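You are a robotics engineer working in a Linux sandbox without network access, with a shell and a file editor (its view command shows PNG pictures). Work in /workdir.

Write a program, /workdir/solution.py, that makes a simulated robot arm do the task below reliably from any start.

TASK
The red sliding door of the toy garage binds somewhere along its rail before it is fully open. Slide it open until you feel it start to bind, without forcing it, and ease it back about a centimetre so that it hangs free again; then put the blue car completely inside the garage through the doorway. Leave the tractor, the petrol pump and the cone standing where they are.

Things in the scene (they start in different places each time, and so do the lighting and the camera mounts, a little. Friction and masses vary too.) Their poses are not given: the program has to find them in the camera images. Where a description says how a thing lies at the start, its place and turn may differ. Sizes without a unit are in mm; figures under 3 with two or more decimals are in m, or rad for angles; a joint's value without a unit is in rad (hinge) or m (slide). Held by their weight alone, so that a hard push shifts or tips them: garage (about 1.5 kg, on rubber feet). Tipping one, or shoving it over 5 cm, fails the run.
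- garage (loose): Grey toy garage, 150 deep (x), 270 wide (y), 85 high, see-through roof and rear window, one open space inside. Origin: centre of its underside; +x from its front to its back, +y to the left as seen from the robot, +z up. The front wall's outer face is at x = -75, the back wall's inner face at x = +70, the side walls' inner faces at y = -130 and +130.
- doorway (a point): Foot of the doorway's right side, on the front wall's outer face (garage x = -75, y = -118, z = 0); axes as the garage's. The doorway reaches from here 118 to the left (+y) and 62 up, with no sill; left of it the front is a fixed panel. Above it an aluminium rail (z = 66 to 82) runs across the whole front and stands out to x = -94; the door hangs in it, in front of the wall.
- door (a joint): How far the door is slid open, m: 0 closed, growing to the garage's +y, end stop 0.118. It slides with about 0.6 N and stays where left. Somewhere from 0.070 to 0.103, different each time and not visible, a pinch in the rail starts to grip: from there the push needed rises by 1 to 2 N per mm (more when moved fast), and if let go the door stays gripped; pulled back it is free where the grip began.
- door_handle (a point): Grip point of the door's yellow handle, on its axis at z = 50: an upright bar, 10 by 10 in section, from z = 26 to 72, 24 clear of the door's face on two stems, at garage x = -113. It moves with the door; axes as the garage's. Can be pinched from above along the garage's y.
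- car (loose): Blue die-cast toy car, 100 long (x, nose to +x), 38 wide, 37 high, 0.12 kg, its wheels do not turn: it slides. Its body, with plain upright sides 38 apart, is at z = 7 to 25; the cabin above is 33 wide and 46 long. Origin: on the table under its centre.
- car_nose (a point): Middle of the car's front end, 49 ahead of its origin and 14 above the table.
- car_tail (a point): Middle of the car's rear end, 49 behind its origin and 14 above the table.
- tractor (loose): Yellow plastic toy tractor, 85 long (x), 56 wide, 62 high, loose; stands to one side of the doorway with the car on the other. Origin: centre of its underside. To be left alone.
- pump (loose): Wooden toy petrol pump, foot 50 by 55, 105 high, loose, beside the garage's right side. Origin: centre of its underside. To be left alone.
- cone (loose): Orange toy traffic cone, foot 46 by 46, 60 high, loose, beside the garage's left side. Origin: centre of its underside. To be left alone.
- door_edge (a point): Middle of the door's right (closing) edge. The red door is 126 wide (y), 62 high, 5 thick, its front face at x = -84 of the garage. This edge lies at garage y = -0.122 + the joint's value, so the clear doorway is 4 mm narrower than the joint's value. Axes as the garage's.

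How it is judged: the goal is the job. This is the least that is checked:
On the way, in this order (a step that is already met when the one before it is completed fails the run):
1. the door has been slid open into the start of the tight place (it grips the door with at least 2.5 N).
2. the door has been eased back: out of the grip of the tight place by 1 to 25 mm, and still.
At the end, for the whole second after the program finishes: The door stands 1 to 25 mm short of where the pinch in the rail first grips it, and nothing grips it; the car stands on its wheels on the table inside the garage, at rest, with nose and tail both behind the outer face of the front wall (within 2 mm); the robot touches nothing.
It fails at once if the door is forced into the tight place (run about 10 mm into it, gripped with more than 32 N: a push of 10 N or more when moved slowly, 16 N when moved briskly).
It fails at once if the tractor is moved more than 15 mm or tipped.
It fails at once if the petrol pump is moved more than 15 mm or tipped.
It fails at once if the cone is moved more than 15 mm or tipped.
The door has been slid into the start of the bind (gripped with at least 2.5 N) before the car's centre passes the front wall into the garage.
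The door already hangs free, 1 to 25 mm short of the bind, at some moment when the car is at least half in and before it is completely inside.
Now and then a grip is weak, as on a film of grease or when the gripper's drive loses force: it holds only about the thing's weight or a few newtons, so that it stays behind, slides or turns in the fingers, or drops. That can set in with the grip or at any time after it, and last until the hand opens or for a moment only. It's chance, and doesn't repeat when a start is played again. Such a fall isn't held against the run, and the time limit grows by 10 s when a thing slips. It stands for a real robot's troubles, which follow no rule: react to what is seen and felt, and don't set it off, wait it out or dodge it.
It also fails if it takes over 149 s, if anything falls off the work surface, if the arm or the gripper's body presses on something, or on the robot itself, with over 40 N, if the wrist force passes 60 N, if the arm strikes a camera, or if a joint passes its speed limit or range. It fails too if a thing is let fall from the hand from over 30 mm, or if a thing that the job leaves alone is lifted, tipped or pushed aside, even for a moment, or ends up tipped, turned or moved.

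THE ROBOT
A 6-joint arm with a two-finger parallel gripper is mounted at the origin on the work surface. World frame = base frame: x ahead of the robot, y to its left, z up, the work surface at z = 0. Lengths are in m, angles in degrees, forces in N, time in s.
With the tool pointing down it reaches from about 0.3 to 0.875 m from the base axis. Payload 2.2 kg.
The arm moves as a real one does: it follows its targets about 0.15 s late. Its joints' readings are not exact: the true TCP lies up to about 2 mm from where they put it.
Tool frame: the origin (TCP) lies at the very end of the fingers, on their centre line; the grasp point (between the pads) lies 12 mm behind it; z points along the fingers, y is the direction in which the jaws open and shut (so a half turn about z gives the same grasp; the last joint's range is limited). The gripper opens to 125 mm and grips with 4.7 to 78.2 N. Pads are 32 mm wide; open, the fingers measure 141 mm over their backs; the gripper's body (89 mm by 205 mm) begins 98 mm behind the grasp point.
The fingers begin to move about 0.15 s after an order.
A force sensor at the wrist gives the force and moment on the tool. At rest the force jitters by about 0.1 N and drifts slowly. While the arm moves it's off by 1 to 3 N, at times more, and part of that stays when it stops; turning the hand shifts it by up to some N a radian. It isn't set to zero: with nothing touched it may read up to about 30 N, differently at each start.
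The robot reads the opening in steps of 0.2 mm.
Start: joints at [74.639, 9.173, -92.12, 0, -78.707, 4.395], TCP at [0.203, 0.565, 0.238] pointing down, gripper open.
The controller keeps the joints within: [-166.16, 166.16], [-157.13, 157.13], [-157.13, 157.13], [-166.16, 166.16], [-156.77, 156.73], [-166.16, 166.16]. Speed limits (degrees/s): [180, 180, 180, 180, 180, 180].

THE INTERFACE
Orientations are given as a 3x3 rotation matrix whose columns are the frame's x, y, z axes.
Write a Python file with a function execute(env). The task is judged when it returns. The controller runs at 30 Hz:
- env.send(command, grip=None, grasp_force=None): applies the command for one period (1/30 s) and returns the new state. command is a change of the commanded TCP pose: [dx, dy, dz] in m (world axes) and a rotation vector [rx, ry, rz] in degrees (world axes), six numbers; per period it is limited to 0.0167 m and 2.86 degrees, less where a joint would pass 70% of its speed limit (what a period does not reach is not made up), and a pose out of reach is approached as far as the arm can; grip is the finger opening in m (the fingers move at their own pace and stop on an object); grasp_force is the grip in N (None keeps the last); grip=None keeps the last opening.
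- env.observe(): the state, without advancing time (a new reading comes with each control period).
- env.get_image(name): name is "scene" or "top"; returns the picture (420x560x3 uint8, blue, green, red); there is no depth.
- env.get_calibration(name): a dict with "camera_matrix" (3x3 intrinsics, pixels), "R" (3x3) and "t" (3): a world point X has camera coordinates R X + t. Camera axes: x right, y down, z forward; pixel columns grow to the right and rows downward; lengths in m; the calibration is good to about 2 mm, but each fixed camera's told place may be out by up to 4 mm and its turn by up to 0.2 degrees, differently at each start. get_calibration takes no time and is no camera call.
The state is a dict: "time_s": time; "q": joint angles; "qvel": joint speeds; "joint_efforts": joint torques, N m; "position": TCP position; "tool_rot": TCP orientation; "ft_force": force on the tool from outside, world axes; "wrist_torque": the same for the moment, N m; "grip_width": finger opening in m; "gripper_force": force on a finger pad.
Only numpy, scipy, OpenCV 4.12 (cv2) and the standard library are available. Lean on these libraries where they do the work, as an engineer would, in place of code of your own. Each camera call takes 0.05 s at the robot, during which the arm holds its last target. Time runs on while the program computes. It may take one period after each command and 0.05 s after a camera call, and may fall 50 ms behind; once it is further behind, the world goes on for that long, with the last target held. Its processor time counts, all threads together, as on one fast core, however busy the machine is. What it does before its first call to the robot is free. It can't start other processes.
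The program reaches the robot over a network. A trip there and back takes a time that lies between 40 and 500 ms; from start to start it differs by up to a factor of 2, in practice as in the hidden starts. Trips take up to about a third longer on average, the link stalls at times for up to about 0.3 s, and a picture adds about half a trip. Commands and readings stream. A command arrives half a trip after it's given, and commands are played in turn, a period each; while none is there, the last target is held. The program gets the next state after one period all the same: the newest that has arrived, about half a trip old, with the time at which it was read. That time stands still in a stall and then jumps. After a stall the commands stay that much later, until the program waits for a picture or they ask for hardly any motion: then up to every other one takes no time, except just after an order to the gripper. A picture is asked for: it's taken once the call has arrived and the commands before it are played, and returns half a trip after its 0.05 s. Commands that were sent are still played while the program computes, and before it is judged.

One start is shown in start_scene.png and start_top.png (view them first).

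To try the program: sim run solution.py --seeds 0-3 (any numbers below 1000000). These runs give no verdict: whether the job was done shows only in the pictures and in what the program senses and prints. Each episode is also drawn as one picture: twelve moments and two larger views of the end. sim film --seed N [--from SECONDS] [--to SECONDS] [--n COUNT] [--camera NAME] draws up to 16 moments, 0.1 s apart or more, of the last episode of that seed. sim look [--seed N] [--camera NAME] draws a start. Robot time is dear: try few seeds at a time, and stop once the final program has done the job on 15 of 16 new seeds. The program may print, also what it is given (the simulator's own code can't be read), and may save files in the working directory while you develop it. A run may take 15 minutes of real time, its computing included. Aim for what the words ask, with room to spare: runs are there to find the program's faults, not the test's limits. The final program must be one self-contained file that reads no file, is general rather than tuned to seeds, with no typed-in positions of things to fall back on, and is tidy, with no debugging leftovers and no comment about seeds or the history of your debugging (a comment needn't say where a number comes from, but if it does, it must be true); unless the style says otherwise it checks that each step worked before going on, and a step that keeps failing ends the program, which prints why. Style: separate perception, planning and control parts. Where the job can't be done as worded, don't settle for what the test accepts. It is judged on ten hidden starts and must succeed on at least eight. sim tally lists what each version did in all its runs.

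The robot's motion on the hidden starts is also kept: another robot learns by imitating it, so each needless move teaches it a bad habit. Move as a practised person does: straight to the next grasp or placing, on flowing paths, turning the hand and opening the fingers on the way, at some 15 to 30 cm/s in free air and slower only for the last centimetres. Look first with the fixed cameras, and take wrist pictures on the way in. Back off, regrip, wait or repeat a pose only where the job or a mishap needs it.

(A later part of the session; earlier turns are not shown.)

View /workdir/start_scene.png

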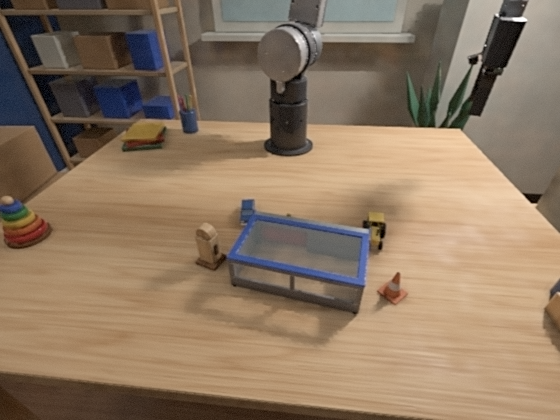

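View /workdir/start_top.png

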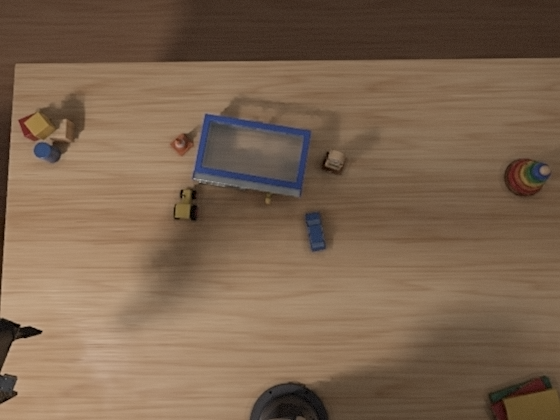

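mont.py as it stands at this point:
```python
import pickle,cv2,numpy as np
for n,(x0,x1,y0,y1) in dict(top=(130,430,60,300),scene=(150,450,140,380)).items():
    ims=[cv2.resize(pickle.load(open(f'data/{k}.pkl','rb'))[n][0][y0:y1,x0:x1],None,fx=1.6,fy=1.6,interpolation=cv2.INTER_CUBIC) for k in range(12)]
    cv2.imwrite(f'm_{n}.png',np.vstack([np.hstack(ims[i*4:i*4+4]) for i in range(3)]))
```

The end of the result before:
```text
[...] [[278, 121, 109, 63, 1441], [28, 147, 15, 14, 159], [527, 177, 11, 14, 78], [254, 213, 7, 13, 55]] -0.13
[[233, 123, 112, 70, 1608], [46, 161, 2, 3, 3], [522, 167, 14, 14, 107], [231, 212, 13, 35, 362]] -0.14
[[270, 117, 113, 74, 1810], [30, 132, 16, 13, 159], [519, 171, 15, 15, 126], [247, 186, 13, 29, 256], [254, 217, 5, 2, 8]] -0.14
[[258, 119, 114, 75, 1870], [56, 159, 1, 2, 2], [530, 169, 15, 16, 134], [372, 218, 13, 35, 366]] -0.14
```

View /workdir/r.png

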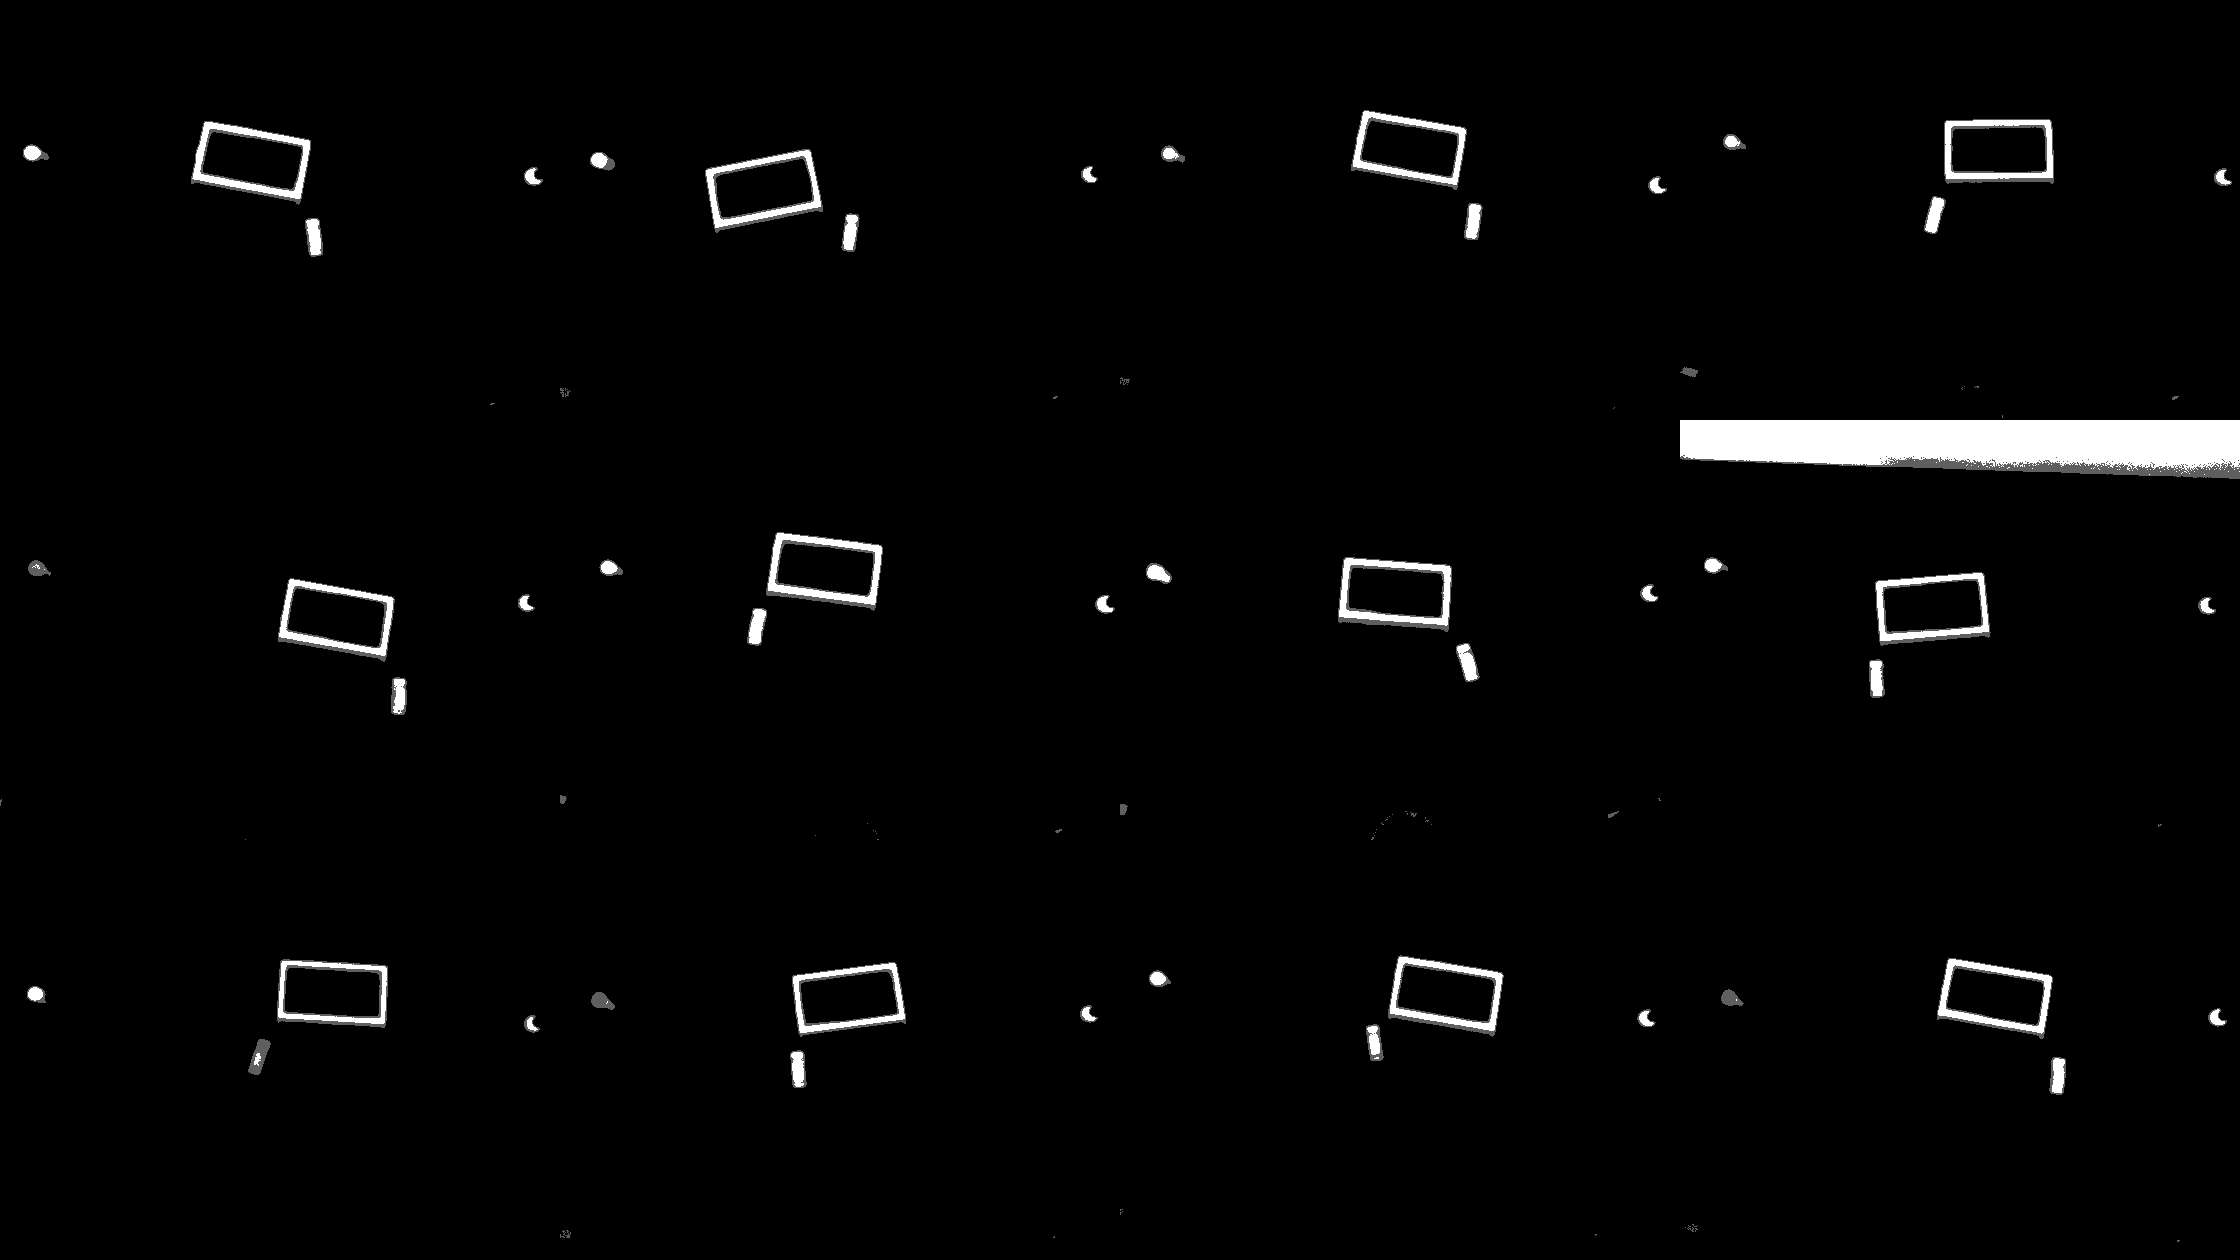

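```bash
cd /workdir; cat > solution.py <<'E'
"""Slide the toy garage's door to where it binds, ease it back, and park the car inside.

Three parts: perception (outline fits in the top camera), planning (hand poses and
timed paths) and control (streaming, feeling for the bind, checks and retries).
Lengths are in m, angles in rad, forces in N.
"""
from collections import namedtuple

import cv2
import numpy as np
from scipy.optimize import least_squares
from scipy.spatial.transform import Rotation
from scipy.special import expit

cv2.setNumThreads(1)

# Garage, in its own frame.
ROOF_Z = 0.085
ROOF_OUTER = (0.075, 0.135)         # half sizes of the blue roof frame
ROOF_INNER = (0.059, 0.119)         # half sizes of the window in it
WALL_X, DOOR_X, RAIL_X, RAIL_Z = -0.075, -0.084, -0.094, 0.066
DOORWAY_Y = -0.118                  # right side of the doorway
DOOR_EDGE_Y = -0.122                # closing edge of the shut door
HANDLE_X, HANDLE_Y = -0.113, -0.059  # handle of the shut door
HANDLE_WIDTH = 0.010
BIND_FROM, BIND_TO = 0.070, 0.103   # door openings between which the pinch begins

CAR_HALF = (0.049, 0.019)
CAR_OUTLINE_Z = 0.022

PAD_HALF, FINGER_THICKNESS = 0.016, 0.007
PERIOD = 1 / 30


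class Failure(Exception):
    """A step cannot be done; the text says why."""


class Frame(namedtuple("Frame", "x y yaw")):
    """A pose on the table."""

    @property
    def axes(self):
        c, s = np.cos(self.yaw), np.sin(self.yaw)
        return np.array([[c, -s], [s, c]])

    def to_world(self, points):
        return np.asarray(points) @ self.axes.T + self[:2]

    def to_local(self, points):
        return (np.asarray(points) - self[:2]) @ self.axes

    def place(self, x, y, yaw=0.0):
        """The world pose of a pose given in this frame."""
        return Frame(*self.to_world([x, y]), self.yaw + yaw)

    def relative(self, other):
        """A world pose as seen from this frame."""
        return Frame(*self.to_local(other[:2]), other.yaw - self.yaw)


# ------------------------------------------------------------------ perception

class View:
    """A top picture whose pixels can be laid on level planes.

    `shift` is added to all that is seen, to bring it into the arm's own coordinates.
    """

    def __init__(self, image, calibration, shift):
        blue, green, red = cv2.split(image.astype(np.float32))
        self.brightness = blue + green + red + 30
        self.blueness = (blue - red) / self.brightness
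        self.yellowness = (2 * green - red - blue) / self.brightness
        self.projection = calibration["camera_matrix"] @ calibration["R"]
        self.eye = np.r_[shift, 0] - calibration["R"].T @ calibration["t"]

    def to_plane(self, pixels, z):
        rays = np.c_[pixels, np.ones(len(pixels))] @ np.linalg.inv(self.projection).T
        return self.eye[:2] + rays[:, :2] * (z - self.eye[2]) / rays[:, 2:]

    def to_pixels(self, points):
        seen = (points - self.eye) @ self.projection.T
        return seen[:, :2] / seen[:, 2:]

    def raise_to(self, points, z, new_z):
        """Where the lines of sight to points at height z pass the height new_z."""
        return self.eye[:2] + (points - self.eye[:2]) * (self.eye[2] - new_z) / (self.eye[2] - z)

    def patch(self, channel, frame, xs, ys, z):
        """World points and values of the pixels in a level rectangle of `frame`."""
        corners = frame.to_world([(xs[0], ys[0]), (xs[0], ys[1]), (xs[1], ys[1]), (xs[1], ys[0])])
        outline = self.to_pixels(np.c_[corners, np.full(4, z)])
        mask = cv2.fillConvexPoly(np.zeros(channel.shape, np.uint8), outline.round().astype(np.int32), 1)
        rows, columns = np.nonzero(mask)
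        return self.to_plane(np.c_[columns, rows], z), channel[rows, columns].astype(float)

    def blue_rectangles(self, half_size, z, tolerance):
        """Rough poses of the blue blobs of a given size, the best match first."""
        found = []
        for step in (0.09, 0.13, 0.18, 0.24):
            mask = self.blueness > np.median(self.blueness[::4, ::4]) + step
            for contour in cv2.findContours(mask.astype(np.uint8), cv2.RETR_LIST, cv2.CHAIN_APPROX_NONE)[0]:
                if len(contour) < 40:
                    continue
                centre, size, angle = cv2.minAreaRect(self.to_plane(contour[:, 0], z).astype(np.float32))
                if (size[0] > size[1]) != (half_size[0] > half_size[1]):
                    size, angle = size[::-1], angle + 90
                error = np.abs(np.subtract(size, np.multiply(half_size, 2))).max()
                if error < tolerance:
                    found.append((error, Frame(*centre, np.radians((angle + 90) % 180 - 90))))
        return [frame for _, frame in sorted(found)]


def soft_box(points, xs, ys, blur=0.0028):
    """How far each point lies in a rectangle with blurred edges, from 0 to 1."""
    low, high = np.array([xs, ys]).T
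    return (expit((points - low) / blur) - expit((points - high) / blur)).prod(axis=1)


def span(half):
    return -half, half


def fit_shapes(shapes, values, guess):
    """Fit the parameters of `shapes`, each of a free shade, to pixel values.

    Returns the parameters, the shades and the share of the variance explained.
    """
    def solve(parameters):
        basis = np.column_stack([*shapes(parameters), np.ones(len(values))])
        shades = np.linalg.lstsq(basis, values, rcond=None)[0]
        return shades, basis @ shades - values

    fit = least_squares(lambda p: solve(p)[1], guess, method="lm", xtol=1e-5, ftol=1e-5, max_nfev=100)
    return fit.x, solve(fit.x)[0], 1 - fit.fun.var() / values.var()


def find_garage(view, near=None):
    """The garage's pose from its blue roof frame."""
    for guess in [near] if near else view.blue_rectangles(ROOF_OUTER, ROOF_Z, 0.03)[:4]:
        points, values = view.patch(view.blueness, guess, (-0.092, 0.090), span(0.150), ROOF_Z)
        rim = (np.abs(guess.to_local(points)) > np.subtract(ROOF_INNER, 0.012)).any(axis=1)
        points, values = points[rim], values[rim]

        def shapes(pose):
            local = Frame(*pose).to_local(points)
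            return (soft_box(local, *map(span, ROOF_OUTER)), soft_box(local, *map(span, ROOF_INNER)),
                    soft_box(local, (RAIL_X, WALL_X), span(ROOF_OUTER[1])))

        pose, _, quality = fit_shapes(shapes, values, guess)
        if quality > 0.75:
            return Frame(*pose)
    raise Failure("the garage is not to be seen")


def find_door_opening(view, garage):
    """How far the door is open, from the yellow handle."""
    points, values = view.patch(view.yellowness, garage, (HANDLE_X - 0.014, RAIL_X - 0.006),
                                (HANDLE_Y - 0.015, HANDLE_Y + 0.125), 0.066)
    local = garage.to_local(points)

    def shapes(y):
        return [soft_box(local - (0, y[0]), (HANDLE_X - HANDLE_WIDTH / 2, DOOR_X), span(HANDLE_WIDTH / 2))]

    guess = max(np.arange(HANDLE_Y, HANDLE_Y + 0.118, 0.004), key=lambda y: shapes([y])[0] @ (values - values.mean()))
    (y,), shades, quality = fit_shapes(shapes, values, [guess])
    if quality < 0.35 or shades[0] < 0:
        raise Failure("the door's handle is not to be seen")
    return y - HANDLE_Y


def fit_car(view, garage, guess):
    """The car's pose near `guess` and the fit's quality; it may be partly under the roof."""
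    points, values = view.patch(view.blueness, guess, span(CAR_HALF[0] + 0.025), span(CAR_HALF[1] + 0.018),
                                CAR_OUTLINE_Z)
    x, y = garage.to_local(view.raise_to(points, CAR_OUTLINE_Z, ROOF_Z)).T
    outside = (x < RAIL_X - 0.006) | (x > ROOF_OUTER[0] + 0.008) | (np.abs(y) > ROOF_OUTER[1] + 0.008)
    in_window = (np.abs(x) < ROOF_INNER[0] - 0.007) & (np.abs(y) < ROOF_INNER[1] - 0.007)
    seen = outside | in_window
    points, values, in_window = points[seen], values[seen], in_window[seen]
    for region in (in_window, ~in_window):
        if region.any():
            values[region] -= np.percentile(values[region], 15)

    def shapes(pose):
        body = soft_box(Frame(*pose).to_local(points), *map(span, CAR_HALF), blur=0.003)
        return body * in_window, body * ~in_window, in_window

    pose, shades, quality = fit_shapes(shapes, values, guess)
    return Frame(*pose), quality if shades[:2].max() > 0.07 else 0.0


def find_car(view, garage, expected=None):
    """The car's pose: where it is expected, else anywhere in the open, else along the doorway."""
    def guesses():
        if expected:
            yield expected
        yield from view.blue_rectangles(CAR_HALF, CAR_OUTLINE_Z, 0.02)[:4]
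        for x in np.arange(-0.14, 0.02, 0.03):
            yield garage.place(x, DOORWAY_Y + 0.035)

    for guess in guesses():
        car, quality = fit_car(view, garage, guess)
        if quality > 0.8 and np.hypot(*guess.to_local(car[:2])) < 0.02:
            return car
    raise Failure("the car is not to be seen")
E
cat > p2.py <<'E'
from solution import *
import pickle,time
for k in range(12):
    d=pickle.load(open(f'data/{k}.pkl','rb'))
    for im in d['top']:
        t=time.process_time();v=View(im,d['ctop'],np.zeros(2)); g=find_garage(v); q=find_door_opening(v,g); c=find_car(v,g); r=g.relative(c)
        print(k,np.round(np.array(g)*[1e3,1e3,57.3],1),round(q*1e3,1),np.round(np.array(r)*[1e3,1e3,57.3],1),round(fit_car(v,g,c)[1],2),round(time.process_time()-t,3))
E
OMP_NUM_THREADS=1 OPENBLAS_NUM_THREADS=1 python3 p2.py
cat > k2.py <<'E'
import numpy as np
from scipy.spatial.transform import Rotation as Ro
from scipy.optimize import least_squares
def fk(q):
    p=np.array([0,0,.3396]);R=Ro.identity()
    for a,s,qq,o in zip('zyyzyz',(1,1,-1,1,-1,1),q,([0,.0159,0],[0,0,.4041],[0,0,0],[0,-.0618,.5444],[0,0,0],[0,0,.3934])):
        R=R*Ro.from_euler(a,s*qq);p=p+R.apply(o)
    return p,R*Ro.from_euler('z',np.pi)
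def ik(p,R,q):
    def f(q):
        a,b=fk(q);return np.r_[a-p,(b*R.inv()).as_rotvec()*.3]
    return least_squares(f,q,method='lm').x
for gx,gy,yaw in [(.57,.09,0),(.57,.05,0),(.57,0,10),(.57,-.15,12),(.57,-.15,-12),(.57,.21,-12),(.57,.21,12),(.63,.05,0),(.71,.05,0),(.71,.02,0),(.71,.08,0)]:
    q=np.radians([0,0,-130,0,-50,0]);o=[]
    for x,t in ((-.12,10),(-.135,20),(-.1,27),(-.07,34)):
        Y=Ro.from_euler('z',yaw,degrees=True);R=Y*Ro.from_euler('y',-t,degrees=True)*Ro.from_euler('x',np.pi)
        q=ik(Y.apply([x,-.085,.0225])+[gx,gy,0]-R.apply([.016,0,0]),R,q);o.append(np.degrees(q[2:5]).round())
    print(gx,gy,yaw,*o)
E
python3 k2.py
```

```text
0 [668.7  74.  -11.2] 20.2 [-154.2 -188.4   17.3] 0.99 0.049
0 [668.7  74.  -11.2] 20.2 [-154.2 -188.4   17.2] 0.99 0.044
1 [600.4 209.   10.3] 6.7 [-147.3 -193.2  -19.2] 0.98 0.044
1 [600.4 209.   10.3] 6.7 [-147.3 -193.2  -19.3] 0.98 0.042
2 [ 7.056e+02  5.000e-01 -9.800e+00] 16.1 [-148.8 -196.3    1.7] 0.99 0.037
2 [ 7.056e+02  5.000e-01 -9.800e+00] 16.1 [-148.8 -196.3    1.7] 0.99 0.038
3 [680.5 -62.    1.7] 3.0 [-159.7  165.   -15.7] 0.98 0.041
3 [680.5 -62.    1.7] 3.7 [-159.7  165.1  -15.7] 0.98 0.041
4 [ 581.1 -134.8   -9.4] 16.7 [-164.2 -199.     6.5] 0.98 0.04
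4 [ 581.1 -134.8   -9.4] 16.8 [-164.2 -199.     6.5] 0.98 0.042
5 [693.9  69.4  -6.1] 8.1 [-161.3  158.4   -1.7] 0.98 0.041
5 [693.9  69.4  -6.1] 8.0 [-161.3  158.4   -1.8] 0.98 0.044
6 [630.2  19.3  -5.2] 2.1 [-158.3 -198.1   20.2] 0.98 0.042
6 [630.2  19.3  -5.2] 2.1 [-158.3 -198.1   20.3] 0.97 0.037
7 [598.5  69.9   6.4] 22.4 [-163.3  157.9   -1.2] 0.98 0.041
7 [598.5  69.9   6.5] 22.4 [-163.3  157.9   -1.3] 0.98 0.041
8 [ 695.2 -126.4   -2.7] 26.5 [-167.8  175.2  -15.8] 0.98 0.041
8 [ 695.2 -126.4   -2.7] 26.5 [-167.8  175.3  -15.7] 0.98 0.038
9 [681.9 -12.2   6.2] 19.3 [-157.   151.9   -2.8] 0.98 0.037
9 [681.9 -12.2   6.2] 19.1 [-157.1  151.8   -2.8] 0.98 0.037
10 [ 668.9 -111.6   -8.1] 14.6 [-148.3  160.3   18. ] 0.99 0.038
10 [ 668.9 -111.7   -8.1] 14.7 [-148.3  160.3   17.9] 0.99 0.036
11 [679.2 -64.3 -10.8] 5.2 [-166.3 -198.     5.1] 0.98 0.037
11 [679.2 -64.3 -10.8] 5.2 [-166.4 -198.     5.1] 0.98 0.035
0.57 0.09 0 [-138.   -2.  -42.] [-150.   -6.  -33.] [-152.  -12.  -22.] [-156.  -32.   -9.]
0.57 0.05 0 [-137.   -0.  -43.] [-149.   -1.  -33.] [-151.   -3.  -22.] [-153.   -7.  -10.]
0.57 0 10 [-132.    5.  -43.] [-141.   15.  -35.] [-141.   26.  -28.] [-140.   45.  -24.]
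0.57 -0.15 12 [-121.    9.  -46.] [-127.   24.  -41.] [-126.   35.  -38.] [-126.   49.  -37.]
0.57 -0.15 -12 [-132.    3.  -42.] [-143.    8.  -32.] [-143.   15.  -23.] [-143.   32.  -16.]
0.57 0.21 -12 [-135.  -10.  -44.] [-145.  -26.  -38.] [-148.  -42.  -33.] [-151.  -63.  -29.]
0.57 0.21 12 [-133.   -2.  -42.] [-145.   -6.  -31.] [-148.  -11.  -20.] [-151.  -34.   -7.]
0.63 0.05 0 [-129.   -0.  -42.] [-141.   -1.  -30.] [-142.   -3.  -19.] [-144.   -8.   -8.]
0.71 0.05 0 [-117.   -0.  -43.] [-129.   -1.  -29.] [-131.   -2.  -19.] [-133.   -6.   -8.]
0.71 0.02 0 [-117.    1.  -43.] [-128.    2.  -29.] [-130.    4.  -20.] [-131.    9.  -10.]
0.71 0.08 0 [-117.   -1.  -43.] [-130.   -4.  -29.] [-132.   -8.  -19.] [-135.  -26.   -6.]
```

```bash
cd /workdir; sed -i 's/^from scipy.spatial.transform import Rotation/from scipy.spatial import ConvexHull\n&/' solution.py; cp solution.py part1.py
cat > part2.py <<'E'


def find_finger_offset(view, garage, state):
    """The shift that brings the fingertips as seen to where the arm reports them."""
    tcp, axes, half_gap = state["position"], state["tool_rot"], state["grip_width"] / 2
    tip = tcp + PAD_HALF * axes[:, 0]
    hand = Frame(*tip[:2], np.arctan2(axes[1, 0], axes[0, 0]))
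    outlines = []
    for side in (-1, 1):
        corners = np.array([(x, side * (half_gap + y), z) for x in span(PAD_HALF)
                            for y in (0, FINGER_THICKNESS) for z in (0, -0.08)]) @ axes.T + tcp
        outlines.append(ConvexHull(view.to_plane(view.to_pixels(corners), tip[2])).equations)
    points, values = view.patch(view.brightness, hand, (-0.018, 0.016), span(half_gap + 0.025), tip[2])
    seen = garage.to_local(view.raise_to(points, tip[2], RAIL_Z))[:, 0] < RAIL_X - 0.002
    points, values = points[seen], values[seen]

    def shapes(offset):
        moved = np.c_[points + offset, np.ones(len(points))]
        return [sum(expit(-moved @ edges.T / 0.0008).prod(axis=1) for edges in outlines)]

    grid = [(x, y) for x in np.arange(-0.008, 0.009, 0.004) for y in np.arange(-0.010, 0.011, 0.002)]
    guess = min(grid, key=lambda offset: shapes(offset)[0] @ (values - values.mean()))
    offset, shades, quality = fit_shapes(shapes, values, np.add(guess, 1e-4))
    print("fingers", offset, quality)
    return offset if quality > 0.5 and shades[0] < 0 and np.abs(offset).max() < 0.012 else None


# -------------------------------------------------------------------- planning
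# A hand pose is (x, y, z, yaw, tilt, roll) of the fingertips' front corner. With no tilt
# the fingers point down and the jaws close across the yaw; tilt leans the hand back.

# Per joint: its axis, and the link that follows it.
JOINT_AXES = np.array([(0, 0, 1), (0, 1, 0), (0, -1, 0), (0, 0, 1), (0, -1, 0), (0, 0, 1)], float)
LINKS = np.array([(0, 0.0159, 0.3396), (0, 0, 0.4041), (0, 0, 0), (0, -0.0618, 0.5444), (0, 0, 0), (0, 0, 0.3934)])
FLANGE_TO_TOOL = np.diag([-1.0, -1.0, 1.0])
ELBOW_LIMIT, JOINT_SPEED = np.radians(154.5), np.radians(70)
TURN_LENGTH = 0.25                  # path length that a radian of turning counts for
ACCELERATION = 0.6

FREE_SPEED, CARRY_SPEED, NEAR_SPEED, PUSH_SPEED = 0.30, 0.20, 0.08, 0.06
DOOR_TILT, CAR_TILT, PUSH_START_TILT, PUSH_END_TILT = np.radians([25, 10, 20, 34])
HANDLE_GRASP = (-0.101, 0.045)      # garage x, z
CAR_GRASP = (-0.016, 0.012)         # car x, z: the rear half is held, so that the front goes in first
CARRY_LIFT = 0.010
LANE_X = -0.187                     # the carried car's centre passes the handle along this garage x
SET_DOWN_X = -0.092                 # the fingers stop short of door and rail
PUSH_Z = 0.0225                     # just below the top of the car's tail
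PARKED_TAIL_X = -0.0695
OVER_CAR_Z = 0.065
HANDLE_OPENING, CAR_OPENING, RELEASE_OPENING, PUSH_OPENING = 0.040, 0.066, 0.052, 0.010

# `blend` rounds the corner at a waypoint; `speed` and `grip` hold on the way to it.
Waypoint = namedtuple("Waypoint", "pose speed blend grip", defaults=(0.0, None))


def hand_pose(frame, x, y, z, tilt):
    return np.r_[frame.to_world([x, y]), z, frame.yaw, tilt, 0.0]


def tool_pose(poses):
    """TCP positions and orientations of hand poses."""
    turn = Rotation.from_euler("ZYX", poses[..., 3:] * (1, -1, 1) + (0, 0, np.pi))
    return poses[..., :3] - turn.apply((PAD_HALF, 0, 0)), turn


def hand_pose_of(state):
    axes = state["tool_rot"]
    angles = Rotation.from_matrix(axes * (1, -1, -1)).as_euler("ZYX") * (1, -1, 1)
    return np.r_[state["position"] + PAD_HALF * axes[:, 0], angles]


def solve_joints(poses, joints):
    """Joint angles for a row of hand poses, by Newton steps from `joints`."""
    goal, goal_turn = tool_pose(poses)
    joints = np.tile(joints, (len(poses), 1))
    for _ in range(15):
        point, turn, origins, axes = np.zeros_like(goal), np.eye(3), [], []
        for axis, link, angles in zip(JOINT_AXES, LINKS, joints.T):
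            turn = turn @ Rotation.from_rotvec(np.outer(angles, axis)).as_matrix()
            origins.append(point)
            axes.append(turn @ axis)
            point = point + turn @ link
        error = np.c_[goal - point, (goal_turn * Rotation.from_matrix(turn @ FLANGE_TO_TOOL).inv()).as_rotvec()]
        if np.abs(error).max() < 1e-4:
            break
        jacobian = np.concatenate([np.cross(axes, point - np.array(origins)), axes], axis=2).transpose(1, 2, 0)
        step = np.linalg.solve(jacobian, error[..., None])[..., 0]
        joints += step / np.maximum(1, np.abs(step).max(axis=1, keepdims=True) / 0.4)
    return joints


def plan_path(start, waypoints, joints):
    """One (pose, grip) per period, from rest to rest, through waypoints with rounded corners."""
    scale = np.repeat([1, TURN_LENGTH], 3)
    corners = np.array([start] + [waypoint.pose for waypoint in waypoints]) * scale
    legs = np.diff(corners, axis=0)
    lengths = np.maximum(np.linalg.norm(legs, axis=1), 1e-9)
    along = np.linspace(0, 1, 13)[1:, None]
    points, leg_of = [corners[0]], [0]
    for i, waypoint in enumerate(waypoints):
        corner = corners[i + 1]
        before = after = corner
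        if waypoint.blend:
            before = corner - legs[i] * min(waypoint.blend / lengths[i], 0.5)
            after = corner + legs[i + 1] * min(waypoint.blend / lengths[i + 1], 0.5)
        points.extend(points[-1] + along * (before - points[-1]))
        leg_of += [i] * 12
        if waypoint.blend:
            points.extend((1 - along) ** 2 * before + 2 * along * (1 - along) * corner + along ** 2 * after)
            leg_of += [i] * 6 + [i + 1] * 6
    points, leg_of = np.array(points), np.array(leg_of)
    distinct = np.r_[True, np.linalg.norm(np.diff(points, axis=0), axis=1) > 1e-7]
    points, leg_of = points[distinct], leg_of[distinct]
    if len(points) < 3:
        return [(waypoints[-1].pose, waypoints[-1].grip)]

    steps = np.linalg.norm(np.diff(points, axis=0), axis=1)
    distance = np.r_[0, np.cumsum(steps)]
    bend = np.linalg.norm(np.gradient(np.gradient(points, distance, axis=0), distance, axis=0), axis=1)
    joint_rate = np.abs(np.gradient(solve_joints(points / scale, joints), distance, axis=0)).max(axis=1)
    speed = np.min([[waypoints[i].speed for i in leg_of], np.sqrt(ACCELERATION / (bend + 1e-6)),
                    JOINT_SPEED / joint_rate], axis=0)
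    speed[[0, -1]] = 0
    speed = np.sqrt((speed ** 2 + 2 * ACCELERATION * np.abs(distance - distance[:, None])).min(axis=1))
    times = np.r_[0, np.cumsum(2 * steps / (speed[1:] + speed[:-1]))]

    ticks = np.arange(-3 * PERIOD, times[-1] + 5 * PERIOD, PERIOD)
    reached = np.convolve(np.interp(ticks, times, distance), np.ones(5) / 5, "valid")
    poses = np.column_stack([np.interp(reached, distance, column) for column in points.T]) / scale
    return [(pose, waypoints[i].grip) for pose, i in zip(poses, leg_of[np.searchsorted(distance[:-1], reached)])]


def handle_pose(garage, opening):
    return hand_pose(garage, HANDLE_GRASP[0], HANDLE_Y + opening, HANDLE_GRASP[1], DOOR_TILT)


def route_to_handle(garage, opening):
    """In from above. Aimed a little to the opening side, so that the pinch cannot jam a shut door."""
    opening += 0.003
    above = hand_pose(garage, HANDLE_GRASP[0] - 0.040, HANDLE_Y + opening, 0.135, DOOR_TILT)
    near = hand_pose(garage, HANDLE_GRASP[0] - 0.010, HANDLE_Y + opening, 0.068, DOOR_TILT)
    return [Waypoint(above, FREE_SPEED, 0.12, HANDLE_OPENING), Waypoint(near, CARRY_SPEED, 0.01),
            Waypoint(handle_pose(garage, opening), NEAR_SPEED)]


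def route_away(garage, pose):
    """Back from the garage's front and up, clear of the handle and over the car."""
    x, y = garage.to_local(pose[:2])
    clear = hand_pose(garage, min(x, HANDLE_X - 0.035), y, max(pose[2] + 0.02, OVER_CAR_Z), min(pose[4], PUSH_START_TILT))
    return [Waypoint(clear, CARRY_SPEED, 0.02)]


def grasp_on_car(garage, car):
    """Where along the car to hold it: farther back if it stands partly in the doorway."""
    x = min(CAR_GRASP[0], SET_DOWN_X - garage.relative(car).x)
    if x < -CAR_HALF[0] + 0.012:
        raise Failure("the car stands askew too far in the doorway to be taken again")
    return x


def route_to_car(car, grasp_x):
    above, near, grasp = (hand_pose(car, grasp_x - back, 0, z, CAR_TILT)
                          for back, z in ((0.008, OVER_CAR_Z + 0.015), (0.002, 0.030), (0, CAR_GRASP[1])))
    return [Waypoint(above, FREE_SPEED, 0.04, CAR_OPENING), Waypoint(near, CARRY_SPEED, 0.005),
            Waypoint(grasp, NEAR_SPEED)]


def doorway_middle(opening):
    return (DOORWAY_Y + DOOR_EDGE_Y + opening) / 2


def route_into_doorway(garage, car, grasp_x, opening):
    """Carry the car low along the garage's front, then nose first into the doorway."""
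    def holding(x, y, lift, yaw=0.0):
        return hand_pose(garage.place(x, y, yaw), grasp_x, 0, CAR_GRASP[1] + lift, CAR_TILT)

    start, middle, end_x = garage.relative(car), doorway_middle(opening), SET_DOWN_X - grasp_x
    in_the_open = start.x + CAR_HALF[0] < RAIL_X and abs(start.y - middle) > 0.06
    lane_y = start.y + 0.04 * np.sign(middle - start.y) * in_the_open
    return [Waypoint(holding(start.x - 0.002, start.y, CARRY_LIFT, start.yaw), NEAR_SPEED, 0.005),
            Waypoint(holding(LANE_X, lane_y, CARRY_LIFT, start.yaw * 0.7), CARRY_SPEED, 0.02),
            Waypoint(holding(LANE_X, middle, CARRY_LIFT), CARRY_SPEED, 0.03),
            Waypoint(holding(end_x - 0.02, middle, CARRY_LIFT / 2), 1.25 * NEAR_SPEED, 0.005),
            Waypoint(holding(end_x, middle, 0), PUSH_SPEED)]


def behind_car(garage, car):
    return hand_pose(garage, *garage.relative(car).to_world([-CAR_HALF[0] - 0.012, 0]), PUSH_Z, PUSH_START_TILT)


def is_lined_up(garage, car, opening):
    """Whether a push from behind takes the car through the doorway."""
    car = garage.relative(car)
    room = (DOOR_EDGE_Y + opening - DOORWAY_Y) / 2 - CAR_HALF[1]
    nose_x, nose_y = car.to_world([CAR_HALF[0], 0])
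    if nose_x > WALL_X:
        return abs(car.yaw) < np.radians(20) and abs(car.y - doorway_middle(opening)) < room + 0.01
    return (nose_x > HANDLE_X and abs(car.yaw) < np.radians(6)
            and abs(nose_y - doorway_middle(opening)) < room - 0.003)


def route_of_push(garage, car, opening, joints):
    """Push the tail in, leaning the hand back so that the fingers reach under the rail."""
    tilts = np.linspace(PUSH_END_TILT, PUSH_START_TILT, 15)
    room = (DOOR_EDGE_Y + opening - DOORWAY_Y) / 2 - CAR_HALF[1] - 0.004
    y = doorway_middle(opening) + np.clip(garage.relative(car).y - doorway_middle(opening), -room, room)
    depths = np.minimum(PARKED_TAIL_X, RAIL_X + (RAIL_Z - PUSH_Z) * np.tan(tilts) - 0.003)
    ends = np.array([hand_pose(garage, x, y, PUSH_Z, tilt) for x, tilt in zip(depths, tilts)])
    reachable = np.abs(solve_joints(ends, joints)[:, 2]) < ELBOW_LIMIT
    if not reachable.any() or depths[reachable][0] < WALL_X:
        raise Failure("the garage is too near the robot to push the car right in")
    return [Waypoint(ends[reachable][0], PUSH_SPEED)]


def tail_depth(garage, car):
    """How far the car's hindmost corner is behind the front wall's outer face."""
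    corners = [(x, y) for x in span(CAR_HALF[0]) for y in span(CAR_HALF[1])]
    return garage.relative(car).to_world(corners)[:, 0].min() - WALL_X


# --------------------------------------------------------------------- control

HANDLE_FORCE, CAR_FORCE = 15.0, 35.0
BIND_FORCE = 3.0                    # rise of the push that is taken for the bind
CREEP_LEAD = 0.0045                 # how far the target may run ahead of the last reading
EASE_BACK = 0.010
KNOCK_FORCE = 9.0
ATTEMPTS = 4


class Robot:
    """Streams hand poses to the arm and keeps the last target and reading."""

    def __init__(self, env):
        self.env = env
        self.state = env.observe()
        self.target = hand_pose_of(self.state)
        self.calibration = env.get_calibration("top")

    @property
    def pose(self):
        return hand_pose_of(self.state)

    @property
    def joints(self):
        return np.radians(self.state["q"])

    def step(self, pose, grip=None, force=None):
        points, turns = tool_pose(np.array([self.target, pose]))
        command = np.r_[points[1] - points[0], (turns[1] * turns[0].inv()).as_rotvec(degrees=True)]
        self.state = self.env.send(command, grip=grip, grasp_force=force)
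        self.target = pose

    def hold(self, seconds, grip=None, force=None):
        for _ in range(round(seconds / PERIOD)):
            self.step(self.target, grip, force)

    def hold_until(self, condition, seconds):
        for _ in range(round(seconds / PERIOD)):
            if condition():
                return True
            self.step(self.target)
        return False

    def has_arrived(self, tolerance=0.001):
        return np.linalg.norm((self.pose - self.target)[:3]) < tolerance

    def follow(self, waypoints, stop_if=None):
        """Run a path; brake and return False as soon as `stop_if` holds."""
        path = plan_path(self.target, waypoints, self.joints)
        for i, (pose, grip) in enumerate(path):
            self.step(pose, grip)
            if stop_if and stop_if():
                for share, (later, _), (earlier, _) in zip((0.75, 0.5, 0.25), path[i + 1:], path[i:]):
                    self.step(self.target + share * (later - earlier))
                return False
        return True

    def picture(self):
        image = self.env.get_image("top")
        self.state = self.env.observe()
        return image


class Job:
    """The task's steps, with what is known of the scene."""

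    def __init__(self, env):
        self.robot = Robot(env)
        self.shift = np.zeros(2)
        self.garage = None

    def look(self, align=False):
        """Take a picture and find the garage; with `align`, first tie the camera to the fingertips."""
        image = self.robot.picture()
        view = View(image, self.robot.calibration, self.shift)
        self.garage = find_garage(view, self.garage)
        if align:
            offset = find_finger_offset(view, self.garage, self.robot.state)
            if offset is not None:
                self.shift = self.shift + offset
                view.eye[:2] += offset
                self.garage = Frame(*(offset + self.garage[:2]), self.garage.yaw)
        return view

    def run(self):
        robot = self.robot
        view = self.look()
        self.opening = find_door_opening(view, self.garage)
        self.car = find_car(view, self.garage)
        print(robot.state["position"], self.garage, self.opening)
        robot.target = robot.pose
        robot.follow(route_to_handle(self.garage, self.opening))
        robot.hold(0.3, 0.0, HANDLE_FORCE)
        robot.hold(0.2)
        view = self.look(align=True)
        print("err", robot.pose - robot.target, robot.state["grip_width"])
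        self.opening = find_door_opening(view, self.garage)
        self.car = find_car(view, self.garage)
        print(self.opening, self.garage.to_local(robot.pose[:2]))
        axis = np.r_[self.garage.axes[:, 1], 0, 0, 0, 0]
        shut = robot.target - axis * self.opening
        robot.follow([Waypoint(shut + axis * 0.060, 0.1)])
        base = []
        while True:
            felt, push = (robot.pose - shut) @ axis, -robot.state["ft_force"] @ axis[:3]
            lead = (robot.target - shut) @ axis - felt
            if 0.061 < felt < 0.068:
                base.append(push)
            if felt > 0.068 and push - np.median(base) > BIND_FORCE or felt > 0.11:
                break
            robot.step(robot.target + axis * PERIOD * np.clip((CREEP_LEAD - lead) / 0.15, 0, 0.012))
        print("bind", felt, lead)
        robot.hold(1.0)
        self.opening = felt - 0.002 - EASE_BACK
        robot.follow([Waypoint(shut + axis * self.opening, 0.02)])
        robot.hold(1.0)
        robot.hold(0.3, HANDLE_OPENING)
        grasp_x = grasp_on_car(self.garage, self.car)
        robot.follow(route_away(self.garage, robot.target) + route_to_car(self.car, grasp_x))
        robot.hold(0.4, 0.0, CAR_FORCE)
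        view = self.look()
        print("door", self.opening, find_door_opening(view, self.garage), robot.state["grip_width"])
        robot.follow(route_into_doorway(self.garage, self.car, grasp_x, self.opening))
        robot.hold(0.35, RELEASE_OPENING)
        self.car = self.garage.place(SET_DOWN_X - grasp_x, doorway_middle(self.opening))
        robot.follow([Waypoint(behind_car(self.garage, self.car), 0.15)])
        robot.hold(0.4, PUSH_OPENING)
        view = self.look()
        find_finger_offset(view, self.garage, robot.state)
        car = find_car(view, self.garage, self.car)
        print("car", self.car.relative(car), fit_car(view, self.garage, car)[1])
        robot.follow(route_of_push(self.garage, car, self.opening, robot.joints))
        robot.hold(0.2)
        robot.follow([Waypoint(hand_pose(self.garage, -0.125, doorway_middle(self.opening), 0.04, PUSH_START_TILT), 0.15)])
        view = self.look()
        car = find_car(view, self.garage, self.garage.place(PARKED_TAIL_X + CAR_HALF[0], doorway_middle(self.opening)))
        print("end", tail_depth(self.garage, car), self.garage.relative(car), fit_car(view, self.garage, car)[1], find_door_opening(view, self.garage))
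        robot.env.get_image("scene")


def execute(env):
    try:
        Job(env).run()
    except Failure as failure:
        print(f"Stopped: {failure}.")
E
cat > wrap.py <<'E'


import pickle as _p, os as _os
class _Log:
    def __init__(s, env): s.e=env; s.log=[]; s.pics=[]; s.sum=np.zeros(3)
    def send(s,c,grip=None,grasp_force=None):
        st=s.e.send(c,grip=grip,grasp_force=grasp_force); s.sum=s.sum+c[:3]; s.log.append((st,s.sum,grip)); return st
    def observe(s): return s.e.observe()
    def get_calibration(s,n): return s.e.get_calibration(n)
    def get_image(s,n):
        im=s.e.get_image(n); s.pics.append((n,im,s.e.get_calibration(n),s.e.observe(),len(s.log))); return im
_ex=execute
def execute(env):
    L=_Log(env)
    try: _ex(L)
    finally:
        k=len(_os.listdir('logs')); _p.dump((L.log,L.pics),open(f'logs/{k}.pkl','wb')); print('log',k)
E
mkdir -p logs; cat part1.py part2.py > solution.py; cat solution.py wrap.py > dev.py
python3 - <<'E'
from solution import *
import time
g=Frame(.668,.074,-.19); q=np.radians([74.639, 9.173, -92.12, 0, -78.707, 4.395])
st=dict(position=np.array([.203,.565,.238]),tool_rot=Rotation.from_matrix([[.338,.941,0],[.941,-.338,0],[0,0,-1]]).as_matrix())
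p=hand_pose_of(st);print(p,np.degrees(solve_joints(p[None],q)))
car=g.place(-.154,-.188,.3)
for r in (route_to_handle(g,.02),route_away(g,handle_pose(g,.07))+route_to_car(car,-.016),route_into_doorway(g,car,-.016,.07)):
    t=time.time();P=np.array([a for a,b in plan_path(p,r,q)]);print(len(P)/30,time.time()-t,np.abs(P[-1]-r[-1].pose).max(),(np.linalg.norm(np.diff(P[:,:3],axis=0),axis=1)[::3]*30).round(2)); p=P[-1]; q=solve_joints(P,q)[-1];print(np.degrees(q))
E
```

```text
[ 0.20840874  0.58005807  0.238       1.22595592 -0.          0.        ] [[ 7.46217983e+01  9.23274478e+00 -9.21093165e+01 -6.66053933e-15
  -7.86579387e+01  4.37969830e+00]]
3.6 0.0038042068481445312 0.0 [0.04 0.1  0.1  0.1  0.15 0.23 0.24 0.26 0.26 0.26 0.26 0.26 0.26 0.26
 0.26 0.26 0.26 0.26 0.26 0.26 0.26 0.26 0.26 0.26 0.26 0.24 0.2  0.17
 0.15 0.17 0.15 0.1  0.08 0.08 0.05 0.01]
[  19.13847719   -3.70820884 -136.31741551  -26.76216738  -28.00936316
   51.64497869]
2.5 0.003442525863647461 0.0 [0.01 0.05 0.1  0.16 0.16 0.11 0.06 0.09 0.14 0.18 0.2  0.21 0.21 0.22
 0.23 0.21 0.16 0.11 0.11 0.14 0.13 0.09 0.08 0.04 0.01]
[  -6.92819598   -4.28740122 -133.34562741    3.45546055  -41.25373571
  -15.6358255 ]
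2.433333333333333 0.003664731979370117 0.0 [0.01 0.05 0.06 0.08 0.13 0.17 0.17 0.16 0.16 0.13 0.11 0.1  0.1  0.1
 0.1  0.1  0.1  0.1  0.1  0.08 0.06 0.06 0.05 0.02]
[   8.30544229    7.81039142 -121.84874506   -4.99216697  -40.99408558
   22.6930369 ]
```

```bash
cd /workdir; sed -i 's/^from scipy.optimize/from scipy.interpolate import CubicHermiteSpline\n&/' part1.py
python3 - <<'E'
s=open('part2.py').read()
s=s.replace('''    ticks = np.arange(-3 * PERIOD, times[-1] + 5 * PERIOD, PERIOD)
    reached = np.convolve(np.interp(ticks, times, distance), np.ones(5) / 5, "valid")
''','''    ticks = np.clip(np.arange(-PERIOD, times[-1] + 3 * PERIOD, PERIOD), 0, times[-1])
    reached = np.convolve(CubicHermiteSpline(times, distance, speed)(ticks), np.ones(3) / 3, "valid")
''')
open('part2.py','w').write(s)
E
cat > mk.sh <<'E'
cat part1.py part2.py > solution.py; cat solution.py wrap.py > dev.py
E
sh mk.sh; sim run dev.py --seeds 0-0
cat > plot.py <<'E'
import pickle,sys,numpy as np,cv2
from solution import *
def chart(curves,w=950,h=330,t=None):
    im=np.full((h,w,3),255,'u1'); xs=np.concatenate([c[0] for c in curves]); ys=np.concatenate([c[1] for c in curves])
    x0,x1,y0,y1=xs.min(),xs.max(),ys.min(),ys.max()
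    f=lambda x,y:np.c_[40+(x-x0)/(x1-x0+1e-9)*(w-50),h-20-(y-y0)/(y1-y0+1e-9)*(h-40)].astype('i4')
    for lo,hi,ax in((x0,x1,0),(y0,y1,1)):
        st=min(s for s in (.1,.2,.5,1,2,5,10,20,50,100) if (hi-lo)/s<16)
        for v in np.arange(np.ceil(lo/st)*st,hi,st):
            p=f(np.array([v,v]),np.array([y0,y1])) if ax==0 else f(np.array([x0,x1]),np.array([v,v]))
            cv2.polylines(im,[p],0,(220,220,220)); cv2.putText(im,f'{v:.3g}',(int(p[0,0])-(8 if ax==0 else 38),int(p[0,1])+(14 if ax==0 else 4)),0,.4,(0,0,0))
    for c,col in zip(curves,[(0,0,255),(0,150,0),(255,0,0),(0,0,0)]): cv2.polylines(im,[f(*c)],0,col,1,cv2.LINE_AA)
    if t: cv2.putText(im,t,(50,14),0,.5,(0,0,0))
    return im
def load(k):
    log,pics=pickle.load(open(f'logs/{k}.pkl','rb'))
    g=find_garage(View(pics[0][1],pics[0][2],np.zeros(2)))
    T=np.array([l[0]['time_s'] for l in log]);P=np.array([hand_pose_of(l[0]) for l in log]);F=np.array([l[0]['ft_force'] for l in log])
    L=np.c_[g.to_local(P[:,:2]),P[:,2]]*1e3;F=np.c_[F[:,:2]@g.axes,F[:,2]]
    return log,pics,g,T,L,F
if __name__=='__main__':
    log,pics,g,T,L,F=load(sys.argv[1]); i=pics[1][4]; j=[n for n,l in enumerate(log) if n>i and l[2] and l[2]>.02][0]+5
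    F=F-F[i+2]; W=np.array([l[0]['grip_width']*1e3 for l in log]);GF=np.array([l[0]['gripper_force'] for l in log])
    a=[chart([(T[i:],F[i:,n]) for n in range(3)],t='F'),chart([(T[i:],L[i:,n]) for n in range(3)],t='pos'),chart([(L[i:j,1],F[i:j,n]) for n in range(3)],t='F vs y'),chart([(T,W),(T,GF)],t='grip')]
    ims=[]
    for n,im,c,s,_ in pics[1:]:
        p=c['camera_matrix']@(c['R']@np.r_[g.to_world([-.09,-.04]),.04]+c['t']);u,v=(p[:2]/p[2]).astype(int)
        ims.append(cv2.convertScaleAbs(cv2.resize(im[v-63:v+63,u-63:u+63],(380,380),interpolation=cv2.INTER_CUBIC),alpha=1.4))
    ims=(ims+[ims[0]*0]*5)[:5]
    cv2.imwrite('r.png',np.vstack([np.hstack(a[:2]),np.hstack(a[2:]),np.hstack(ims)]))
E
python3 plot.py 0
```

View /workdir/r.png

```text
seed 0: ran (27.69 s)
  peaks (forces smoothed over 0.04 s; joint_speed as a share of its limit): {'wrist_N': 30.63, 'joint_speed': 0.4}
  printed:
    [0.20034577 0.55924606 0.22915799] Frame(x=np.float64(0.6687146524575912), y=np.float64(0.07396621818048862), yaw=np.float64(-0.1948973358793666)) 0.02017480082782165
    fingers [-0.00239527 -0.00175312] 0.8584401945774954
    err [ 0.00238001  0.00559189  0.01000872  0.00057156  0.01710285 -0.00137001] 0.00985
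    0.032129238662910745 [-0.09774255 -0.02772428]
    bind 0.11013724356395507 0.0016141880593511793
    door 0.09813724356395508 0.09576915228482065 0.038021
    fingers [0.00021676 0.00051904] 0.3628841243392954
    car Frame(x=np.float64(-0.0036443907685374272), y=np.float64(0.003690597467146124), yaw=np.float64(-0.04698354841619104)) 0.9534745897393361
    end -0.007168673366983416 Frame(x=np.float64(-0.03248995987355754), y=np.float64(-0.0635744162888165), yaw=np.float64(-0.037548375532295314)) 0.9263969275068779 0.09590161925008908
    log 0
seed 0 drawn, picture: /workdir/pics/film_14_0.png
1 run
```

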